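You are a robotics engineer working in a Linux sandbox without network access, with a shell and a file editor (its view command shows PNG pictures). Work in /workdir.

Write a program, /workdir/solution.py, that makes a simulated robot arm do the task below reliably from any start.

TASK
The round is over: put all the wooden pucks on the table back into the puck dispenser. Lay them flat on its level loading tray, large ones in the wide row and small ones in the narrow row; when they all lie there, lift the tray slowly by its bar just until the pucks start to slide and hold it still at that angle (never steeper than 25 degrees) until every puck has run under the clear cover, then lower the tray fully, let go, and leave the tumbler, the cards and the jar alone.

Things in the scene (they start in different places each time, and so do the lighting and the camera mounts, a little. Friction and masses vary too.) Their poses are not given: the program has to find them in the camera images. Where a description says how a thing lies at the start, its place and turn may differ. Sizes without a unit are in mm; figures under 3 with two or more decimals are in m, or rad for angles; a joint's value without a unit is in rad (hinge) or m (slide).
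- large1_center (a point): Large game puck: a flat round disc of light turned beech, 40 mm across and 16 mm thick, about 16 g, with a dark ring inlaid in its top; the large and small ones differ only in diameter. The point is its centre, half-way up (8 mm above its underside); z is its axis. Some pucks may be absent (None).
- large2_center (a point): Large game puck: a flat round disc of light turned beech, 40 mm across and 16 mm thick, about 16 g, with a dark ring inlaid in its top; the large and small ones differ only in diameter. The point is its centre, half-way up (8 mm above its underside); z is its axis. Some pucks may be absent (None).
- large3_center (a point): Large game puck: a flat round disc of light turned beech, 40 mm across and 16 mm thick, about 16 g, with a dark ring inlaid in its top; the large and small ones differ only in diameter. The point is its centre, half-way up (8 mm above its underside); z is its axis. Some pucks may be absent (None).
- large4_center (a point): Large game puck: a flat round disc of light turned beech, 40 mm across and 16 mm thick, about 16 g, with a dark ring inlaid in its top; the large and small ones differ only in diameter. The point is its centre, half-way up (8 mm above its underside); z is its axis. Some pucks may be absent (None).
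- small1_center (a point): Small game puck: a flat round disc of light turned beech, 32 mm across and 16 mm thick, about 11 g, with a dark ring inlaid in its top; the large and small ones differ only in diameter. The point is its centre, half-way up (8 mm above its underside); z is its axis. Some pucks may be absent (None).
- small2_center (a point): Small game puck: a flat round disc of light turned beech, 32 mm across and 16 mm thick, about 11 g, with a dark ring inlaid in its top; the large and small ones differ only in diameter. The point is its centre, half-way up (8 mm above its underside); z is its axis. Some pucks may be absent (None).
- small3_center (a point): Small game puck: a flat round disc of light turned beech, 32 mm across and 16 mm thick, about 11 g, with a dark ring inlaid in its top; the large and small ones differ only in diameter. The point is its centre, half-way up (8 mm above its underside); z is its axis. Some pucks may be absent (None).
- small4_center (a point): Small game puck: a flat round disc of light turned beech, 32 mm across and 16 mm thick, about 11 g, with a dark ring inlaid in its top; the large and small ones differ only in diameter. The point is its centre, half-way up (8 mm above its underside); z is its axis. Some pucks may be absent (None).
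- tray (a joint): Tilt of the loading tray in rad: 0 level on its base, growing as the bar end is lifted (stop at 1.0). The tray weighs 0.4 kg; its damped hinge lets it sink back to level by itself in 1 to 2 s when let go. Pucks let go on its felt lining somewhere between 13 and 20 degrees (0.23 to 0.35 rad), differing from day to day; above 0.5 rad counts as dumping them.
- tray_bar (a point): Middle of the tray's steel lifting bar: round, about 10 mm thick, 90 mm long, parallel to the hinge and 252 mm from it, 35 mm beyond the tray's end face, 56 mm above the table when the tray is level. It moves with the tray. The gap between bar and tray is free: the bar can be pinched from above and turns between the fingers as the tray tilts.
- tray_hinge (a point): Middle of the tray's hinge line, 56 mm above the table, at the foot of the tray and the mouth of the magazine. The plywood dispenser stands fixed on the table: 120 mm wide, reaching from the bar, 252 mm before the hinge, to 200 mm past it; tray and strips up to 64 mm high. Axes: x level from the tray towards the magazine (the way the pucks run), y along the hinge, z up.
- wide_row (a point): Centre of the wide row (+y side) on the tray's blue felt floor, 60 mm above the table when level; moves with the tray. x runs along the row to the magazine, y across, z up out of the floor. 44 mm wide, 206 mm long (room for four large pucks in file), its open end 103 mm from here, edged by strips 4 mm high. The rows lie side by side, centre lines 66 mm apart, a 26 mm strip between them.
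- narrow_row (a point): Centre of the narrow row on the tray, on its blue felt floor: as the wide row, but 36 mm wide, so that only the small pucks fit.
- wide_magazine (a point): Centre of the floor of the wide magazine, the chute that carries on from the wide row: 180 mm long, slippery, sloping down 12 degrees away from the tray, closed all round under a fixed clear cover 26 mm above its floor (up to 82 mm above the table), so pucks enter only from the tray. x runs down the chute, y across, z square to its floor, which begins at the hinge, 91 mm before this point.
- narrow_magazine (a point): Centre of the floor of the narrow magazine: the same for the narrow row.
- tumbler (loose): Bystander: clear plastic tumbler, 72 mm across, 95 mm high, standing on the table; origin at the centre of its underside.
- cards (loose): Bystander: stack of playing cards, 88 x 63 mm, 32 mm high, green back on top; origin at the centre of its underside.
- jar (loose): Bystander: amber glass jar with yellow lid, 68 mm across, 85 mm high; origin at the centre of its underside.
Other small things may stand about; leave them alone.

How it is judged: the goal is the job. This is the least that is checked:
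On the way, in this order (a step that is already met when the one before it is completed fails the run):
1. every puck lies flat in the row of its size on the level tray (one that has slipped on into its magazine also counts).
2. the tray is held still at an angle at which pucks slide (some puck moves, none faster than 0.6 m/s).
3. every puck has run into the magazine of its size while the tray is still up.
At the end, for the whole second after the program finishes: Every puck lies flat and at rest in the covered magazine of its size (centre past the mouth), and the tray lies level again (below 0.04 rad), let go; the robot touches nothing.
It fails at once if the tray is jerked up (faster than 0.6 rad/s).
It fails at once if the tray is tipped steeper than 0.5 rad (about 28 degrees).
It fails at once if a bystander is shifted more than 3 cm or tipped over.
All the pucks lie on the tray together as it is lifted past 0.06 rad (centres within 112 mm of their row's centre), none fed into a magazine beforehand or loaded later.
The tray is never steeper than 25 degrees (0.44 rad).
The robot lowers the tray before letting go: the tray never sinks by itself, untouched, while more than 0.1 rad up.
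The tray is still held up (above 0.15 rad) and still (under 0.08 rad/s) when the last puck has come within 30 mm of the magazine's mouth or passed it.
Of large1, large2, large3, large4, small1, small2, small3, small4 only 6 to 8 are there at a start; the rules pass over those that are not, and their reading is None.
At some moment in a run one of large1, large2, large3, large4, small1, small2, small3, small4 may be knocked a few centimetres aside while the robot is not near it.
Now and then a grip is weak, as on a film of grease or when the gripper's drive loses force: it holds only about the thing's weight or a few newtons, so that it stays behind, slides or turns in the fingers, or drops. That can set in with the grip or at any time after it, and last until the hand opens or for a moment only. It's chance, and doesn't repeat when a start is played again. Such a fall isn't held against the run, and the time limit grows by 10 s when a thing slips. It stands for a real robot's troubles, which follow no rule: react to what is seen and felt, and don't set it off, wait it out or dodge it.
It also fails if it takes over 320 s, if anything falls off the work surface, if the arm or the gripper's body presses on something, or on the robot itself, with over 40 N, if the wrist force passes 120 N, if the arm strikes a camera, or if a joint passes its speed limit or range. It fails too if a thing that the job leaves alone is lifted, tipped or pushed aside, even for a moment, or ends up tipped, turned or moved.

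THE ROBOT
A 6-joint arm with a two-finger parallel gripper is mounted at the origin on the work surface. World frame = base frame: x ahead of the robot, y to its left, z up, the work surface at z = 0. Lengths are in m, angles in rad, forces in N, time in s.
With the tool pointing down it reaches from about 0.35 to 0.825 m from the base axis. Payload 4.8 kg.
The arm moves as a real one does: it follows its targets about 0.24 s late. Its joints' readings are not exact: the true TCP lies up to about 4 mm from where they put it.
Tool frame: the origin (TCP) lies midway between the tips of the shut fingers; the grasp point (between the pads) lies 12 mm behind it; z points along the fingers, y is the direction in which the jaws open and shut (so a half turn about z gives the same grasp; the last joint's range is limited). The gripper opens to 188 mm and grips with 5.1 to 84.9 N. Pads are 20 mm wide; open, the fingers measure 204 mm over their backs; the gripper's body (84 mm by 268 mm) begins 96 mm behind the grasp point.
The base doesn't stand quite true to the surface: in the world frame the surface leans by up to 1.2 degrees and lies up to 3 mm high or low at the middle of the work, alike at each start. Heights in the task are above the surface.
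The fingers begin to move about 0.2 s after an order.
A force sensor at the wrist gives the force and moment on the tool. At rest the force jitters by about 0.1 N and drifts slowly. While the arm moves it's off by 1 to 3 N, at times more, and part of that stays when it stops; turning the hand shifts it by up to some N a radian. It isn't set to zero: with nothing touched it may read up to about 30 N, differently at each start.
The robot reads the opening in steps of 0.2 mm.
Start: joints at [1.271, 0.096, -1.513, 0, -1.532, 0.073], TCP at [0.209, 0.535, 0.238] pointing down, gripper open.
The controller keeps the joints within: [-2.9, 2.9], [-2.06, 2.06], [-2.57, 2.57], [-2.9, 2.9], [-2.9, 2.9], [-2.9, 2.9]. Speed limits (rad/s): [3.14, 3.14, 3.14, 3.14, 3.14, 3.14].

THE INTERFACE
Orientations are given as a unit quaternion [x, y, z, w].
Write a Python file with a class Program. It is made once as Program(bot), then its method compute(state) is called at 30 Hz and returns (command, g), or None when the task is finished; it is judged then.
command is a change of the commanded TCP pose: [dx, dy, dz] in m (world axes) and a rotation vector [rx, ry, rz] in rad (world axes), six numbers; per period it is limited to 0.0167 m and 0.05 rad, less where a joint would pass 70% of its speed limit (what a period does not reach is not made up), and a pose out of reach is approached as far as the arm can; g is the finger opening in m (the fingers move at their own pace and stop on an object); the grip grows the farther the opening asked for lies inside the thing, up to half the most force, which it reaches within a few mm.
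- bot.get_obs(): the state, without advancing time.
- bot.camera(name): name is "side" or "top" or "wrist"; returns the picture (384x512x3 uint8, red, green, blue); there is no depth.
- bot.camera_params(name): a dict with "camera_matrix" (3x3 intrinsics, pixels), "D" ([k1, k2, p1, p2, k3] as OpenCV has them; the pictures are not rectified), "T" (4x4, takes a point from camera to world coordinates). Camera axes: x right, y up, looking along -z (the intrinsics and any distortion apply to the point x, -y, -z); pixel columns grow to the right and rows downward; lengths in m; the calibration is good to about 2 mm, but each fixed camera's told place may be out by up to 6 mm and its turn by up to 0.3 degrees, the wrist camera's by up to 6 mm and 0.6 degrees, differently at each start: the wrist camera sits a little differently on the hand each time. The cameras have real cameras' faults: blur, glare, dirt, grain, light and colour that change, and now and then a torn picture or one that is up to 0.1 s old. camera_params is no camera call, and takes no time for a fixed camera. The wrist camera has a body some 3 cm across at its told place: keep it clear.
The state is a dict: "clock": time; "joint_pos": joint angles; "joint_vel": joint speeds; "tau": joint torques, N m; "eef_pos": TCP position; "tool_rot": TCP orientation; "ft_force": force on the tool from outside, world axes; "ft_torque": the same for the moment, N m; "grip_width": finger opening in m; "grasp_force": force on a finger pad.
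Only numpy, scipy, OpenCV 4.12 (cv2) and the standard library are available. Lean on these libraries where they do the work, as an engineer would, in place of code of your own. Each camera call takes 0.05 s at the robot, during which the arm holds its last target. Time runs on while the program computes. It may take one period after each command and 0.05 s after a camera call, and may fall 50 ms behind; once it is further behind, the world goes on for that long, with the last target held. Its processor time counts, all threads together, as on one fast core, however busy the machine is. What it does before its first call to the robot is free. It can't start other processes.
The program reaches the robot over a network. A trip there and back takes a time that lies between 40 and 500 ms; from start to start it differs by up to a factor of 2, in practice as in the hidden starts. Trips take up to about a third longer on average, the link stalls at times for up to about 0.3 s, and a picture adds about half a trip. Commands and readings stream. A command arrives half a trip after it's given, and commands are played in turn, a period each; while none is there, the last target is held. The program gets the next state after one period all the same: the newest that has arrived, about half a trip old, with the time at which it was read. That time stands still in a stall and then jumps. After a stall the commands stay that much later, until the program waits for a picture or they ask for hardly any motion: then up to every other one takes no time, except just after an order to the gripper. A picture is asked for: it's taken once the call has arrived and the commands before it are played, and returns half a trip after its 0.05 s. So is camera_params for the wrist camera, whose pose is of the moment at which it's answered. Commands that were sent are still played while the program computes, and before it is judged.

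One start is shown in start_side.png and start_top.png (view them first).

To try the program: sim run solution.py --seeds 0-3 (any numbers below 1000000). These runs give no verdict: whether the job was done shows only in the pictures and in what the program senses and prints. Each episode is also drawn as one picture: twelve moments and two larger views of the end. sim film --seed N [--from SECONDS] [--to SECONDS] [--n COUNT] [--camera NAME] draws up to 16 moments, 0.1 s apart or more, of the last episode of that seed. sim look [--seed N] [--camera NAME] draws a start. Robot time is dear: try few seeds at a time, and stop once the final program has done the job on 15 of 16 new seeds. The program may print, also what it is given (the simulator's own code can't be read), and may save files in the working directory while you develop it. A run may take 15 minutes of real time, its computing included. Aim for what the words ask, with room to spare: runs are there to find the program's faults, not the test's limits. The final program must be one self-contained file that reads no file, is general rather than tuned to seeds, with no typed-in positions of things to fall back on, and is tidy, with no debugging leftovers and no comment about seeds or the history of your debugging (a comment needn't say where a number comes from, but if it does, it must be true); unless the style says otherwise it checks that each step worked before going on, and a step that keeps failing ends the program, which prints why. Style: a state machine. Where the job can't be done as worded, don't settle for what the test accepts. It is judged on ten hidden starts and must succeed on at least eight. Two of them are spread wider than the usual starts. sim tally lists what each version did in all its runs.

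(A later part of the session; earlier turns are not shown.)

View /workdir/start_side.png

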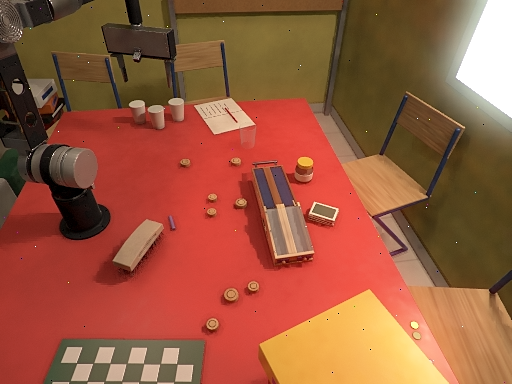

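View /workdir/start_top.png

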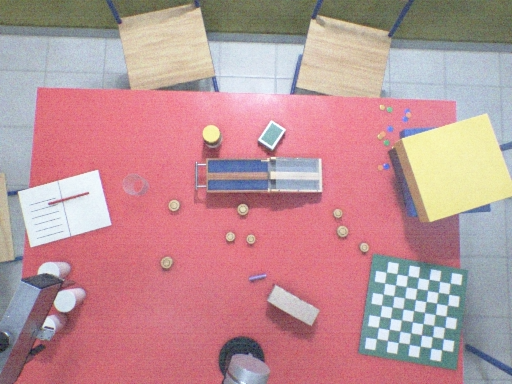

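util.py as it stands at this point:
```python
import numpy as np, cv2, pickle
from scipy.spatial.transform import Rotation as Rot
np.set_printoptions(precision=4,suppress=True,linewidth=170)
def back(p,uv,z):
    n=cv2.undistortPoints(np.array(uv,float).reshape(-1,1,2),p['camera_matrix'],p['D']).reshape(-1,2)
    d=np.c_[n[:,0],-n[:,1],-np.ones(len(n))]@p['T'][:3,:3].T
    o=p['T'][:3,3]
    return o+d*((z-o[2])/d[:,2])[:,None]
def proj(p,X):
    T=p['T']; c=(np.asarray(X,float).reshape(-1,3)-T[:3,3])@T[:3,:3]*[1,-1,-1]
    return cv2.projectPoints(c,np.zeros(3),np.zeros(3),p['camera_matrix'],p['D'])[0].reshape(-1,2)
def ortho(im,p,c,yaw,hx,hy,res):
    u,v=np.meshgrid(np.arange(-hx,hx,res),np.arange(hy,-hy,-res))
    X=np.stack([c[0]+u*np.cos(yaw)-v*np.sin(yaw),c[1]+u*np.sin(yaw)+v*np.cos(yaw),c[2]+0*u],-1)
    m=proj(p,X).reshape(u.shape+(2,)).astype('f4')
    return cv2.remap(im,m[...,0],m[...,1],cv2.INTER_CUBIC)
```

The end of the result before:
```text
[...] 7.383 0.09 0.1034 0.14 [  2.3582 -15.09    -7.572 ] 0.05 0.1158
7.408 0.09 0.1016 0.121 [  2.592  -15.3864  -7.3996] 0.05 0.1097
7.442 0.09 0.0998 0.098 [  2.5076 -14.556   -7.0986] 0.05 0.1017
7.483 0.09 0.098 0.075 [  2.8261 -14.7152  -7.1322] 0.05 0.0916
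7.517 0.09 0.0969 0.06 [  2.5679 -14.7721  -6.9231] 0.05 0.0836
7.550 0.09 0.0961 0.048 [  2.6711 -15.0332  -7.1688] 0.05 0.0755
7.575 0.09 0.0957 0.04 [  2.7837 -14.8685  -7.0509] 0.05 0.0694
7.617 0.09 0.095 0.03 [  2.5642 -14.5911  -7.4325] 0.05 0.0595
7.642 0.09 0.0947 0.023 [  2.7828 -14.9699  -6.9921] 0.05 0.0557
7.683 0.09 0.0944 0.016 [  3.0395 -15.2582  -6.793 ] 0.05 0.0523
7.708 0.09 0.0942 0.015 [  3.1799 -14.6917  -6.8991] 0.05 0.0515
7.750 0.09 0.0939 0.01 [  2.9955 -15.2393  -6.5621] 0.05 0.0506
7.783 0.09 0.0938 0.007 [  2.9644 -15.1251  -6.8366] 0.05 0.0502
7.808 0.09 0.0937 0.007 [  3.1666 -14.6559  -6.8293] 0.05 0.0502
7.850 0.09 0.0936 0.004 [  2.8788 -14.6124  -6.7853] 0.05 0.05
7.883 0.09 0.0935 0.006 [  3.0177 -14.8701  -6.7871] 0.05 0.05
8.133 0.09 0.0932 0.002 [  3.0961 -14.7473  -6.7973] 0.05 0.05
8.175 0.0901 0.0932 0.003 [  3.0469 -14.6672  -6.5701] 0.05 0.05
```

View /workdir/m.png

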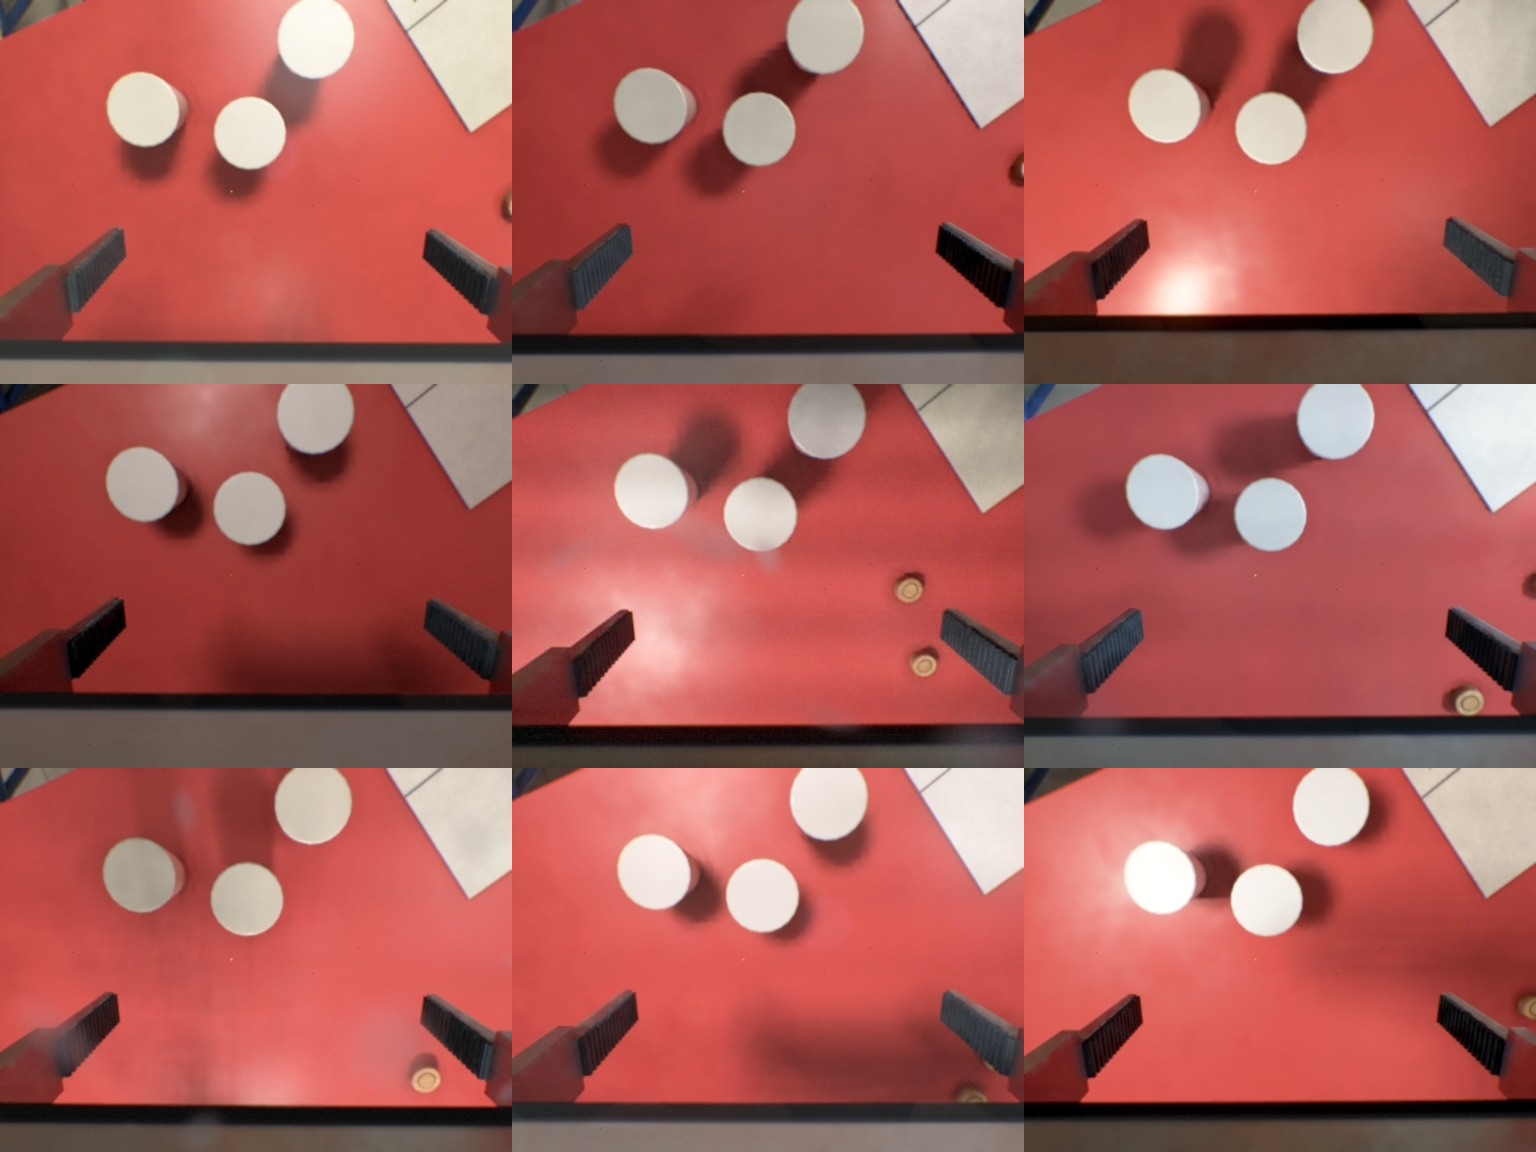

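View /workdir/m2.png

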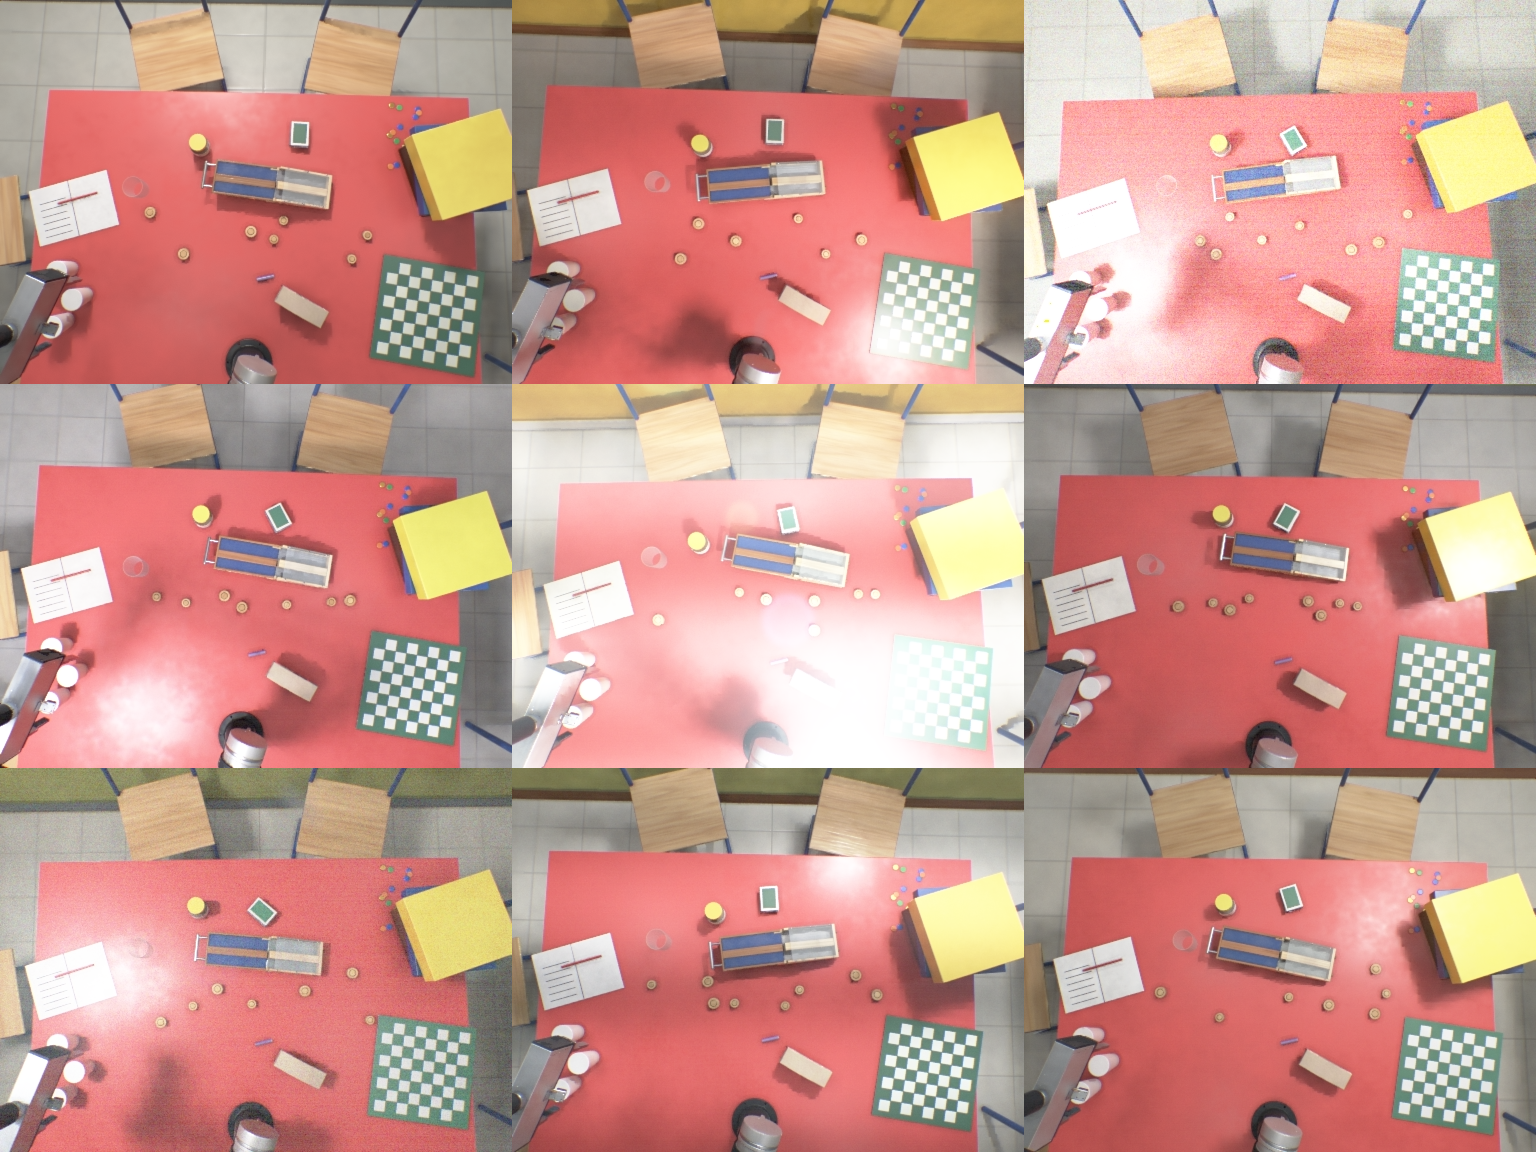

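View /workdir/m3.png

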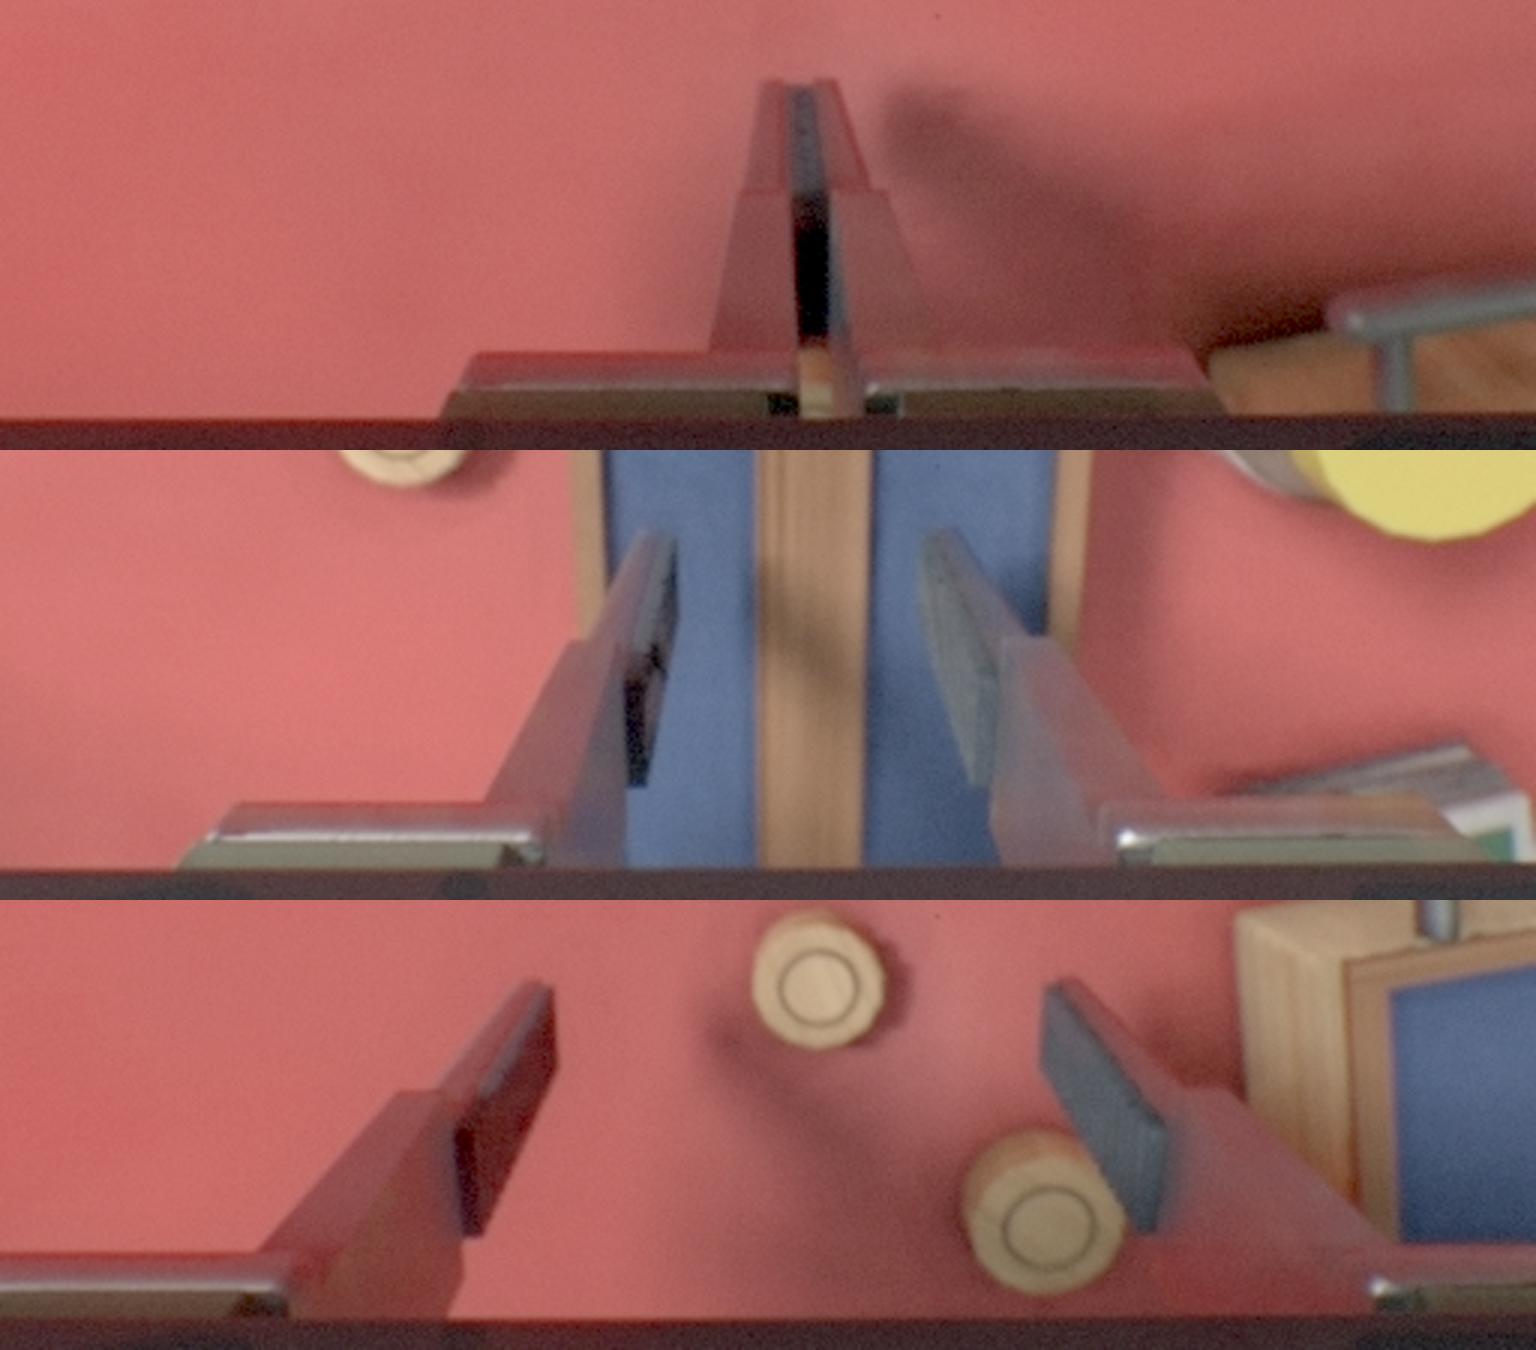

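```bash
cd /workdir; python3 -c "
from util import *
S,L=pickle.load(open('d/p1.pkl','rb'))
t,s=S[0],S[1]
cv2.imwrite('m.png',np.hstack([cv2.resize(x[2][...,::-1],None,fx=2,fy=2,interpolation=cv2.INTER_CUBIC) for x in (t,s)]))
def tri(a,b):
  z=np.arange(-.02,.5,.002); d=[np.linalg.norm(back(t[3],[a],k)-back(s[3],[b],k)) for k in z]; k=z[np.argmin(d)]; return back(t[3],[a],k),min(d)
print(tri((393,134),(383,282)),tri((424,213),(276,347)),tri((281,284),(150,224)),tri((72,307),(150,110)))
"
```

View /workdir/m.png

```text
(array([[ 0.7597, -0.4754,  0.164 ]]), np.float64(0.023720130951401058)) (array([[ 0.4976, -0.5661,  0.15  ]]), np.float64(0.010068582169913649)) (array([[ 0.273, -0.098,  0.084]]), np.float64(0.04300391884373384)) (array([[0.2091, 0.603 , 0.078 ]]), np.float64(0.003947026629564301))
```

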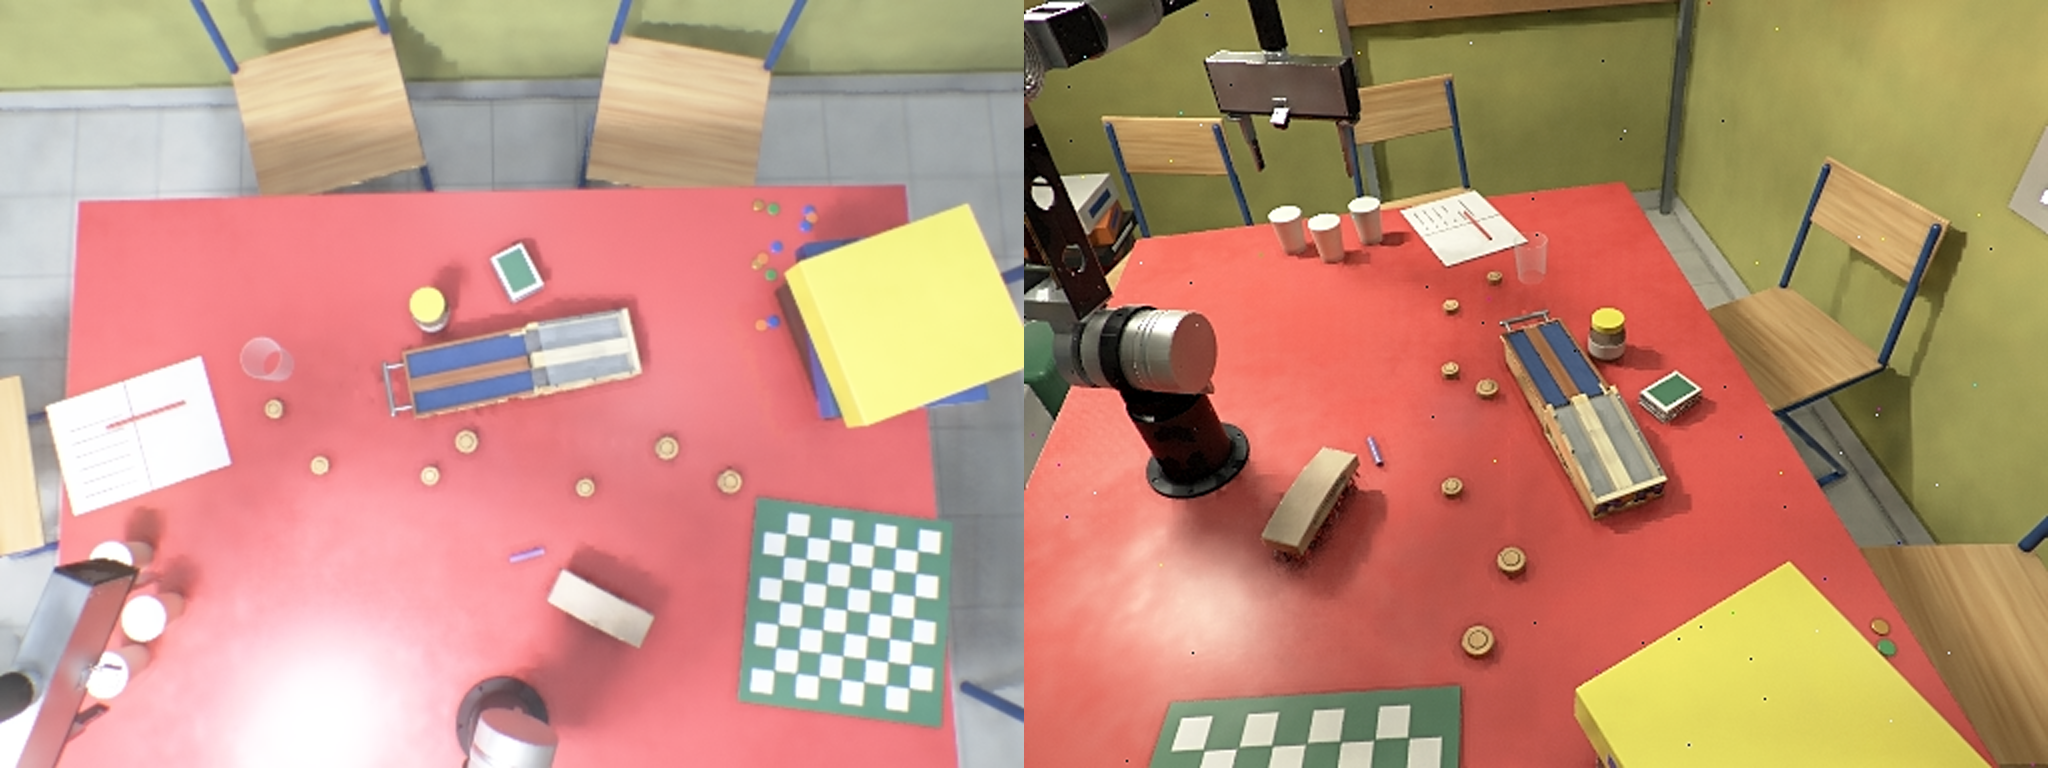

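```bash
cd /workdir; cat > part1.py <<'E'
"""Load the pucks into the dispenser's tray, tilt it until they run in, and lower it again.

Lengths are in m and angles in rad. Poses are 4x4 matrices. The tray frame has its origin in the
middle of the hinge, x towards the magazine, y towards the wide row and z out of the floor.
"""
from collections import Counter, namedtuple

import cv2
import numpy as np
from scipy import ndimage
from scipy.optimize import least_squares
from scipy.spatial.transform import Rotation

cv2.setNumThreads(1)

# Pucks
LARGE, SMALL = 0.020, 0.016                 # radii
THICKNESS = 0.016
RING = 0.6                                  # radius of the inlaid ring over that of the puck
FEWEST, MOST = 6, 8

# Dispenser, in the tray frame
TABLE_Z, FLOOR_Z, STRIP_Z = -0.056, 0.004, 0.008
BAR_X, FELT_START, FAR_END, HALF_WIDTH = -0.252, -0.211, 0.200, 0.060
ROW_Y = {LARGE: 0.031, SMALL: -0.035}
ROW_PLAY = 0.002                            # between a centred puck and either strip
SLOTS = (-0.042, -0.088, -0.134, -0.180)

# Hand
GRIP_HEIGHT = 0.006                         # fingertips above a gripped puck's underside
FINGER_HALF_X, FINGER_THICKNESS = 0.013, 0.012
BODY_HALF_X, BODY_HALF_Y, BODY_Z = 0.042, 0.134, 0.108

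Puck = namedtuple("Puck", "top radius ringed")      # top: centre of the upper face, world frame
Edges = namedtuple("Edges", "tool rays axis place side sigma")


# ---------------------------------------------------------------------------------- geometry

def pose(position=(0, 0, 0), rotvec=(0, 0, 0)):
    matrix = np.eye(4)
    matrix[:3, :3] = Rotation.from_rotvec(rotvec).as_matrix()
    matrix[:3, 3] = position
    return matrix


def apply(frame, points):
    return np.asarray(points, float) @ frame[:3, :3].T + frame[:3, 3]


def local(frame, points):
    return (np.asarray(points, float) - frame[:3, 3]) @ frame[:3, :3]


def heading(frame):
    return np.arctan2(frame[1, 0], frame[0, 0])


def azimuth(point):
    return np.arctan2(point[1], point[0])


def direction(angle):
    return np.array([np.cos(angle), np.sin(angle), 0.0])


def wrap(angle):
    return (angle + np.pi) % (2 * np.pi) - np.pi


def tilted(tray, angle):
    return tray @ pose(rotvec=(0, angle, 0))


def over_dispenser(tray, points, margin=0.0):
    p = local(tray, points)
    return ((p[..., 0] > BAR_X - margin) & (p[..., 0] < FAR_END + margin)
            & (np.abs(p[..., 1]) < HALF_WIDTH + margin))


# ---------------------------------------------------------------------------------- pictures

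class View:
    """A picture with its optics and camera pose (OpenCV axes); `clear` is 0 behind the hand."""

    def __init__(self, image, optics, camera, tool=None):
        self.image = cv2.cvtColor(image, cv2.COLOR_RGB2RGBA).astype(np.float32)
        self.matrix, self.distortion = optics["camera_matrix"], optics["D"]
        self.camera, self.tool = camera, tool
        self.image[..., 3] = 1.0

    def mask_hand(self, opening):
        """Marks the pixels that the fingers and the gripper's body cover."""
        inner, outer = opening / 2, opening / 2 + FINGER_THICKNESS
        boxes = [((-BODY_HALF_X, BODY_HALF_X), (-BODY_HALF_Y, BODY_HALF_Y), (-0.15, 0.008 - BODY_Z))]
        boxes += [((-FINGER_HALF_X, FINGER_HALF_X), (s * inner, s * outer), (-BODY_Z, 0.001)) for s in (-1, 1)]
        mask = np.ones(self.image.shape[:2], np.uint8)
        for box in boxes:
            corners = local(self.camera, apply(self.tool, np.reshape(np.meshgrid(*box), (3, -1)).T))
            pixels = (corners / corners[:, 2:]) @ self.matrix.T
            cv2.fillConvexPoly(mask, cv2.convexHull(pixels[:, :2].astype(np.int32)), 0)
        self.image[..., 3] = mask


class Patch:
    """A view resampled on a rectangle of the plane z = const of a frame; columns x, rows y."""

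    def __init__(self, view, frame, xs, ys, z, step):
        self.frame, self.z, self.step = frame, z, step
        self.x = np.arange(xs[0], xs[1], step)
        self.y = np.arange(ys[0], ys[1], step)
        self.eye = local(frame, view.camera[:3, 3])
        to_camera = np.linalg.inv(view.camera) @ frame
        homography = to_camera[:3] @ [[step, 0, xs[0]], [0, step, ys[0]], [0, 0, z], [0, 0, 1]]
        maps = cv2.initUndistortRectifyMap(view.matrix, view.distortion, np.linalg.inv(homography),
                                           np.eye(3), (len(self.x), len(self.y)), cv2.CV_32FC1)
        planes = cv2.split(cv2.remap(view.image, *maps, cv2.INTER_CUBIC))
        self.red, self.green, self.blue = (np.maximum(p, 0) + 8 for p in planes[:3])
        self.clear = planes[3] > 0.9

    def smooth(self, image, sigma):
        return cv2.GaussianBlur(image, (0, 0), sigma / self.step)

    def sample(self, image, xy):
        columns = ((xy[..., 0] - self.x[0]) / self.step).astype(np.float32)
        rows = ((xy[..., 1] - self.y[0]) / self.step).astype(np.float32)
        return cv2.remap(image.astype(np.float32), columns, rows, cv2.INTER_LINEAR,
                         borderMode=cv2.BORDER_REPLICATE)

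    def points(self):
        """World position of every pixel."""
        x, y = np.meshgrid(self.x, self.y)
        return apply(self.frame, np.dstack([x, y, np.full_like(x, self.z)]))

    def blueness(self):
        return np.log(self.blue / self.red)

    def yellowness(self):
        """Sets beech off from the table, also in glare and shade."""
        return np.log(self.green / self.blue)

    def paleness(self):
        """Sets beech off from the felt and the darker strips."""
        return 0.5 * np.log(self.green)


def patch_around(view, centre, reach, step):
    """A level square patch; its frame's origin is `centre`."""
    return Patch(view, pose(centre), (-reach, reach), (-reach, reach), 0.0, step)


def peaks(profiles):
    """Sub-sample index and height of each row's maximum."""
    rows = np.arange(len(profiles))
    index = np.clip(profiles.argmax(1), 1, profiles.shape[1] - 2)
    before, top, after = (profiles[rows, index + k] for k in (-1, 0, 1))
    shift = 0.5 * (after - before) / np.maximum(2 * top - before - after, 1e-9)
    return index + np.clip(shift, -1, 1), top


# ---------------------------------------------------------------------------------- the tray

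def match_dispenser(view):
    """Rough tray frame from a fixed camera, and how well the picture matches it (up to 1)."""
    step = 0.005
    patch = Patch(view, np.eye(4), (0.0, 1.1), (-0.8, 0.8), FLOOR_Z - TABLE_Z, step)
    scene = patch.smooth(patch.blueness(), 0.004)
    size = 50
    x, y = np.meshgrid(*[np.arange(-size, size + 1) * step] * 2)
    body = (x > FELT_START - 0.006) & (x < FAR_END) & (np.abs(y) < HALF_WIDTH)
    rows = np.any([np.abs(y - ROW_Y[r]) < r + ROW_PLAY for r in ROW_Y], axis=0) & body
    model = np.select([rows & (x < 0), rows, body & (x > 0)], [1.0, 0.6, 0.35], 0.05 * body)
    model = cv2.GaussianBlur(model.astype(np.float32), (0, 0), 1.0)

    def match(angle):
        turn = cv2.getRotationMatrix2D((size, size), -np.degrees(angle), 1.0)
        template = cv2.warpAffine(model, turn, model.shape)
        _, score, _, (column, row) = cv2.minMaxLoc(cv2.matchTemplate(scene, template, cv2.TM_CCOEFF_NORMED))
        return score, angle, patch.x[column + size], patch.y[row + size]

    best = max(map(match, np.radians(np.arange(-180, 180, 6))))
    score, angle, x, y = max(map(match, best[1] + np.radians(np.arange(-4, 5))))
    return pose((x, y, -TABLE_Z), (0, 0, angle)), score


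def measure_edges(view, tray, reach):
    """Finds the borders of the felt within `reach` of where `tray` puts them, as camera rays."""
    step, margin = 0.0005, reach + 0.008
    patch = Patch(view, tray, (FELT_START - margin, 0.0), (-HALF_WIDTH - margin, HALF_WIDTH + margin),
                  STRIP_Z, step)
    lines = []                                  # axis across the edge, side of the wood, points on it
    for radius, y in ROW_Y.items():
        half = radius + ROW_PLAY
        lines += [(1, side, (x, y + side * half)) for side in (-1, 1)
                  for x in np.arange(FELT_START + 0.008, -0.03, 0.006)]
        lines += [(0, -1, (FELT_START, y + offset)) for offset in np.linspace(-0.7, 0.7, 7) * half]
    axis, side, start = (np.array(column) for column in zip(*lines))
    outward = np.eye(2)[axis] * side[:, None]

    offsets = np.arange(-reach, reach + step, step)
    red = patch.sample(patch.smooth(patch.red, 0.0007), start[:, None] + offsets[:, None] * outward[:, None])
    index, rise = peaks(np.gradient(red, axis=1) / red.mean(1, keepdims=True))
    found = start + (offsets[0] + index * step)[:, None] * outward

    probes = found[:, None] + np.array([-0.007, -0.004, 0.0, 0.003])[:, None] * outward[:, None]
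    blueness = patch.sample(patch.smooth(patch.blueness(), 0.001), probes)
    good = ((blueness[:, :2].min(1) > np.maximum(blueness[:, 3] + 0.25, -0.05)) & (rise > 0.02)
            & (patch.sample(patch.clear, probes).min(1) > 0.9))

    # Where the strip's wall faces the camera, the border seen may be its top or its foot.
    facing = np.sum((found - patch.eye[:2]) * outward, axis=1) / (patch.eye[2] - STRIP_Z)
    sigma = 0.0003 + (STRIP_Z - FLOOR_Z) * np.maximum(facing, 0)
    rays = local(view.camera, apply(tray, np.c_[found, np.full(len(found), STRIP_Z)]))
    place = start[np.arange(len(start)), axis]
    return Edges(view.tool, rays[good], axis[good], place[good], side[good], sigma[good])


def fit_tray(edge_sets, tray, mount, tray_sigma, mount_sigma=(0,) * 6):
    """Fits the tray frame and the camera's mount on the tool to felt borders.

    The sigmas (x, y, z, three turns) say how far each may be out; 0 holds it fixed.
    Returns both poses and the least number of border points that agree in any one picture.
    """
    sigma = np.r_[tray_sigma, mount_sigma, 0.0004]      # the last is how much blur swells the wood
    free = sigma > 0

    def unpack(scaled):
        change = np.zeros(len(sigma))
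        change[free] = scaled * sigma[free]
        return tray @ pose(change[:3], change[3:6]), mount @ pose(change[6:9], change[9:12]), change[12]

    def misses(scaled):
        new_tray, new_mount, swell = unpack(scaled)
        result = []
        for edges in edge_sets:
            camera = np.linalg.inv(new_tray) @ edges.tool @ new_mount
            rays = edges.rays @ camera[:3, :3].T
            hits = camera[:3, 3] + rays * (STRIP_Z - camera[2, 3]) / rays[:, 2:]
            across = hits[np.arange(len(hits)), edges.axis]
            result.append((across - edges.place + swell * edges.side) / edges.sigma)
        return result

    def residuals(scaled):
        return np.concatenate([np.arcsinh(m) for m in misses(scaled)] + [scaled])

    solution = least_squares(residuals, np.zeros(free.sum()), max_nfev=25, xtol=1e-4, ftol=1e-4).x
    return *unpack(solution)[:2], min(np.sum(np.abs(m) < 2.5) for m in misses(solution))


def row_contents(view, tray):
    """For each row and each mm along it: whether something covers the felt, and whether it is in sight."""
    covered, seen = [], []
    for y in ROW_Y.values():
        patch = Patch(view, tray, (FELT_START + 0.004, -0.005), (y - 0.004, y + 0.004), FLOOR_Z, 0.001)
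        covered.append(ndimage.median_filter(np.median(patch.blueness(), axis=0), 5) < -0.05)
        seen.append(patch.clear.all(0))
    return np.array(covered) & seen, np.array(seen)


# ---------------------------------------------------------------------------------- the pucks

def disc_candidates(patch, feature, threshold):
    """World points, best first, where a puck-sized spot of `feature` stands out on most sides."""
    image = patch.smooth(feature, 0.002)
    border = int(0.03 / patch.step)
    padded = cv2.copyMakeBorder(image, *[border] * 4, cv2.BORDER_REPLICATE)

    def shifted(distance, angle):
        column, row = border + np.rint(distance / patch.step * direction(angle)[:2]).astype(int)
        return padded[row:row + image.shape[0], column:column + image.shape[1]]

    scores = []
    for radius in (SMALL, LARGE):
        contrast = np.sort([np.minimum(image, shifted(0.78 * radius, a)) - shifted(radius + 0.004, a)
                            for a in np.arange(12) * np.pi / 6], axis=0)
        scores.append(contrast[1:6].mean(0))
    score = patch.smooth(np.max(scores, axis=0), 0.002) * patch.clear
    rows, columns = np.nonzero((score > threshold) & (score == ndimage.maximum_filter(score, int(0.03 / patch.step))))
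    order = np.argsort(-score[rows, columns])[:16]
    return [apply(patch.frame, (patch.x[columns[i]], patch.y[rows[i]], patch.z)) for i in order]


SPOKES = np.array([direction(a)[:2] for a in np.arange(48) * np.pi / 24])


def trace(patch, image, centre, radius, reach, order):
    """Points about a circle where `image` falls outwards (order 1) or has a dark line (order 2)."""
    step = 0.00025
    radii = np.arange(radius - reach - 0.002, radius + reach + 0.002, step)
    profiles = patch.sample(image, centre + radii[:, None] * SPOKES[:, None])
    response = ndimage.gaussian_filter1d(profiles, 3.0, axis=1, order=order, truncate=6)[:, 8:-8]
    index, strength = peaks(response if order == 2 else -response)
    return centre + (radii[8] + index * step)[:, None] * SPOKES, strength


def fit_outline(patch, feature, radius):
    """Centre of a puck's upper face in the patch, and the share of the outline that agrees."""
    wall = patch.eye[:2] * THICKNESS / (patch.eye[2] + THICKNESS)
    wall_width = np.maximum(SPOKES @ wall, 0)

    def misses(centre, points):
        excess = np.linalg.norm(points - centre, axis=1) - radius
        return (excess - np.clip(excess, 0, wall_width) * 0.9) / 0.001

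    centre = np.zeros(2)
    for reach in (0.006, 0.004):
        points, strength = trace(patch, feature, centre, radius, reach, 1)
        centre = least_squares(misses, centre, args=(points,), loss="cauchy", x_scale=0.001, max_nfev=12).x
    return centre, np.mean((np.abs(misses(centre, points)) < 1.2) & (strength > 0.004))


def fit_ring(patch, centre, radius):
    """Centre and larger half axis of the inlaid ring in the patch, or None."""
    image = patch.smooth(np.log(patch.green + patch.red), 0.0004)
    ring = RING * radius
    for reach in (0.003, 0.002, 0.0012):
        points, strength = trace(patch, image, centre, ring, reach, 2)
        basis = np.c_[np.ones(len(SPOKES)), SPOKES, SPOKES[:, 0] ** 2 - SPOKES[:, 1] ** 2, 2 * SPOKES.prod(1)]
        distance = np.linalg.norm(points - centre, axis=1)
        fit = least_squares(lambda c: basis @ c - distance, [np.median(distance), 0, 0, 0, 0], lambda c: basis,
                            loss="cauchy", f_scale=0.0004, x_scale=0.001, max_nfev=12)
        centre, ring = centre + fit.x[1:3], fit.x[0]
    if np.mean((np.abs(fit.fun) < 0.0005) & (strength > 0.0012)) < 0.7:
        return None
    return centre, ring + max(np.hypot(*fit.x[3:]) - 0.0001, 0)


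def measure_puck(view, guess, feature, radii=(SMALL, LARGE)):
    """The puck whose upper face is near `guess`, or None. A ring, if one shows, also gives its height."""
    patch = patch_around(view, guess, 0.036, 0.0005)
    image = patch.smooth(feature(patch), 0.0007)
    outlines = sorted(((*fit_outline(patch, image, r), r) for r in radii), key=lambda o: -o[1])
    for centre, agreement, radius in outlines:
        ring = fit_ring(patch, centre, radius) if agreement > 0.3 else None
        if ring is not None and abs(ring[1] / (RING * radius) - 1) < 0.11:
            top = patch.eye + (np.r_[ring[0], 0] - patch.eye) * RING * radius / ring[1]
            return Puck(guess + top, radius, True)
    centre, agreement, radius = outlines[0]
    red, green, blue = (patch.sample(c, centre + 0.006 * SPOKES[None]).mean()
                        for c in (patch.red, patch.green, patch.blue))
    if agreement > 0.7 and red > green > 1.1 * blue > 0.3 * red:
        return Puck(guess + np.r_[centre, 0], radius, False)
    return None


def find_pucks(view, patch, feature, wanted):
    """All pucks in a patch at the height of their upper faces whose place passes `wanted`."""
    pucks = []
    for guess in filter(wanted, disc_candidates(patch, feature(patch), 0.06)):
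        puck = measure_puck(view, guess, feature)
        if puck and all(np.linalg.norm(puck.top - other.top) > 0.012 for other in pucks):
            pucks.append(puck)
    return pucks
E
cat > t1.py <<'E'
from util import *
from part1 import *
import time
S,L=pickle.load(open('d/p1.pkl','rb'))
F=np.diag([1,-1,-1,1.])
def tool(st): return pose(st['eef_pos'],Rot.from_quat(st['tool_rot']).as_rotvec())
t=time.time();tray,sc=match_dispenser(View(S[0][2],S[0][3],S[0][3]['T']@F));print(tray[:3,3],heading(tray),sc,time.time()-t)
t2,sc=match_dispenser(View(S[1][2],S[1][3],S[1][3]['T']@F));print(t2[:3,3],heading(t2),sc)
W={s[0]:s for s in S if s[1]=='wrist'}
mount0=np.linalg.inv(tool(W['a'][4]))@W['a'][3]['T']@F; mount=mount0
def view(k):
    s=W[k]; v=View(s[2],s[3],tool(s[4])@mount,tool(s[4])); v.mask_hand(s[4]['grip_width']); return v
ks=['tray_hi','tray_mid','tray_lo','bar','puck1','puck2']
for reach in (.016,.005,.003):
    t=time.time()
    E=[measure_edges(view(k),tray,reach) for k in ks]
    tray,mount,n=fit_tray(E,tray,mount0,[.02,.02,.01,.02,.02,.05],[.004]*3+[.007]*3)
    d=np.linalg.inv(mount0)@mount
    print([len(e.rays) for e in E],n,tray[:3,3],tray[:3,2],heading(tray),1000*(mount-mount0)[:3,3],Rot.from_matrix(d[:3,:3]).as_rotvec(),time.time()-t)
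for e in E:
    t2,_,n=fit_tray([e],tray,mount,[.003,.003,.003,0,0,.01]); print(n,1000*local(tray,apply(t2,[-.1,0,0]))+[100,0,0],heading(t2)-heading(tray))
for k in W:
    v=view(k); t=time.time()
    c=v.tool[:3,3].copy(); c[2]=.016
    P=find_pucks(v,patch_around(v,c,.2,.002),Patch.yellowness,lambda p:not over_dispenser(tray,p))
    print(k,round(time.time()-t,2),*[((p.top*1000).round(1),p.radius,p.ringed) for p in P],sep='\n    ')
for i in (0,1):
    v=View(S[i][2],S[i][3],S[i][3]['T']@F); t=time.time()
    p=Patch(v,np.eye(4),(0,.9),(-.7,.7),.012,.003)
    print(np.array(disc_candidates(p,p.yellowness(),.06)),time.time()-t)
E
python3 t1.py
```

```text
[ 0.63  -0.05   0.056] -1.3962634015954636 0.9106758832931519 0.11444878578186035
[ 0.635 -0.07   0.056] -1.3962634015954636 0.8823298215866089
[114, 88, 74, 64, 68, 64] 64 [ 0.636  -0.0593  0.0594] [-0.0098  0.0104  0.9999] -1.3920482028562056 [2.1012 3.4345 0.7675] [0.0031 0.0023 0.0043] 0.09541749954223633
[118, 90, 72, 74, 65, 62] 62 [ 0.636  -0.0592  0.0602] [-0.0069  0.0125  0.9999] -1.3918578963223798 [1.951  3.3843 0.4237] [0.0037 0.0023 0.0041] 0.08336257934570312
[118, 90, 72, 62, 65, 61] 61 [ 0.6361 -0.0593  0.0601] [-0.0105  0.0113  0.9999] -1.3917464121644167 [2.0339 3.4085 0.23  ] [0.0032 0.0024 0.004 ] 0.10642409324645996
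114 [ 0.1158 -0.0074 -0.3605] -0.0008060840196983943
90 [-0.0521 -0.0596 -0.0814] -0.00046964053079157075
72 [ 0.0689 -0.0305 -0.1485] -0.0009847474757742614
61 [ 0.3056 -0.6612 -3.1568] 0.0004631914126909109
65 [-0.4515 -0.1985  0.166 ] 0.0003912874636944341
61 [-0.074  -0.0729  0.3712] 0.0009627021268145963
start
    0.09
a
    0.08
    (array([460.5, 317.9, -10.6]), 0.016, True)
    (array([569.1, 408.3,  -4.2]), 0.016, True)
tray_hi
    0.08
    (array([431.8, 121.1,   1. ]), 0.016, True)
    (array([493.4,  51.7,  -2.2]), 0.02, True)
tray_mid
    0.07
    (array([432.7, 121.4,   6.9]), 0.016, True)
    (array([493.9,  52.3,   4.6]), 0.02, True)
tray_lo
    0.07
    (array([432.6, 121.3,   8.3]), 0.016, True)
    (array([493.9,  52.3,   6.6]), 0.02, True)
bar
    0.09
puck0
    0.1
    (array([434.5, 121.5,   7.3]), 0.016, True)
    (array([496.6,  52.6,   6. ]), 0.02, True)
    (array([456.6, 330.8,  -1.3]), 0.016, True)
puck1
    0.07
    (array([498.4,  56.3,   5.3]), 0.02, True)
    (array([435.8, 124.6,   7.3]), 0.016, True)
puck2
    0.06
    (array([435.6, 119.5,   7.2]), 0.016, True)
    (array([497.9,  50.7,   7.1]), 0.02, True)
    (array([458.1, 328. ,  -2.2]), 0.016, True)
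puck3
    0.02
    (array([437.6, 119.2,  10.3]), 0.016, True)
open
    0.03
    (array([437.7, 119.2,  10.2]), 0.016, True)
half
    0.02
    (array([437.6, 119.3,  10.5]), 0.016, True)
shut
    0.03
    (array([460.9, 322. ,   4.6]), 0.016, True)
touch
    0.02
    (array([460.9, 321.9,   6.8]), 0.016, True)
[[ 0.819 -0.49   0.012]
 [ 0.492  0.065  0.012]
 [ 0.405 -0.148  0.012]
 [ 0.453  0.329  0.012]
 [ 0.558  0.416  0.012]
 [ 0.474 -0.298  0.012]
 [ 0.408 -0.412  0.012]
 [ 0.519 -0.643  0.012]
 [ 0.432  0.131  0.012]
 [ 0.63  -0.028  0.012]
 [ 0.696 -0.487  0.012]
 [ 0.789 -0.553  0.012]
 [ 0.606  0.095  0.012]
 [ 0.624  0.005  0.012]
 [ 0.615  0.047  0.012]
 [ 0.597  0.155  0.012]] 0.05669522285461426
[[ 0.639  0.011  0.012]
 [ 0.414 -0.424  0.012]
 [ 0.606  0.182  0.012]
 [ 0.411 -0.163  0.012]
 [ 0.624  0.095  0.012]
 [ 0.699  0.077  0.012]
 [ 0.612  0.155  0.012]
 [ 0.615  0.14   0.012]
 [ 0.438  0.098  0.012]
 [ 0.477 -0.313  0.012]
 [ 0.63   0.059  0.012]
 [ 0.672 -0.244  0.012]
 [ 0.708 -0.001  0.012]
 [ 0.297 -0.535  0.012]
 [ 0.75   0.155  0.012]
 [ 0.561  0.377  0.012]] 0.04494309425354004
```

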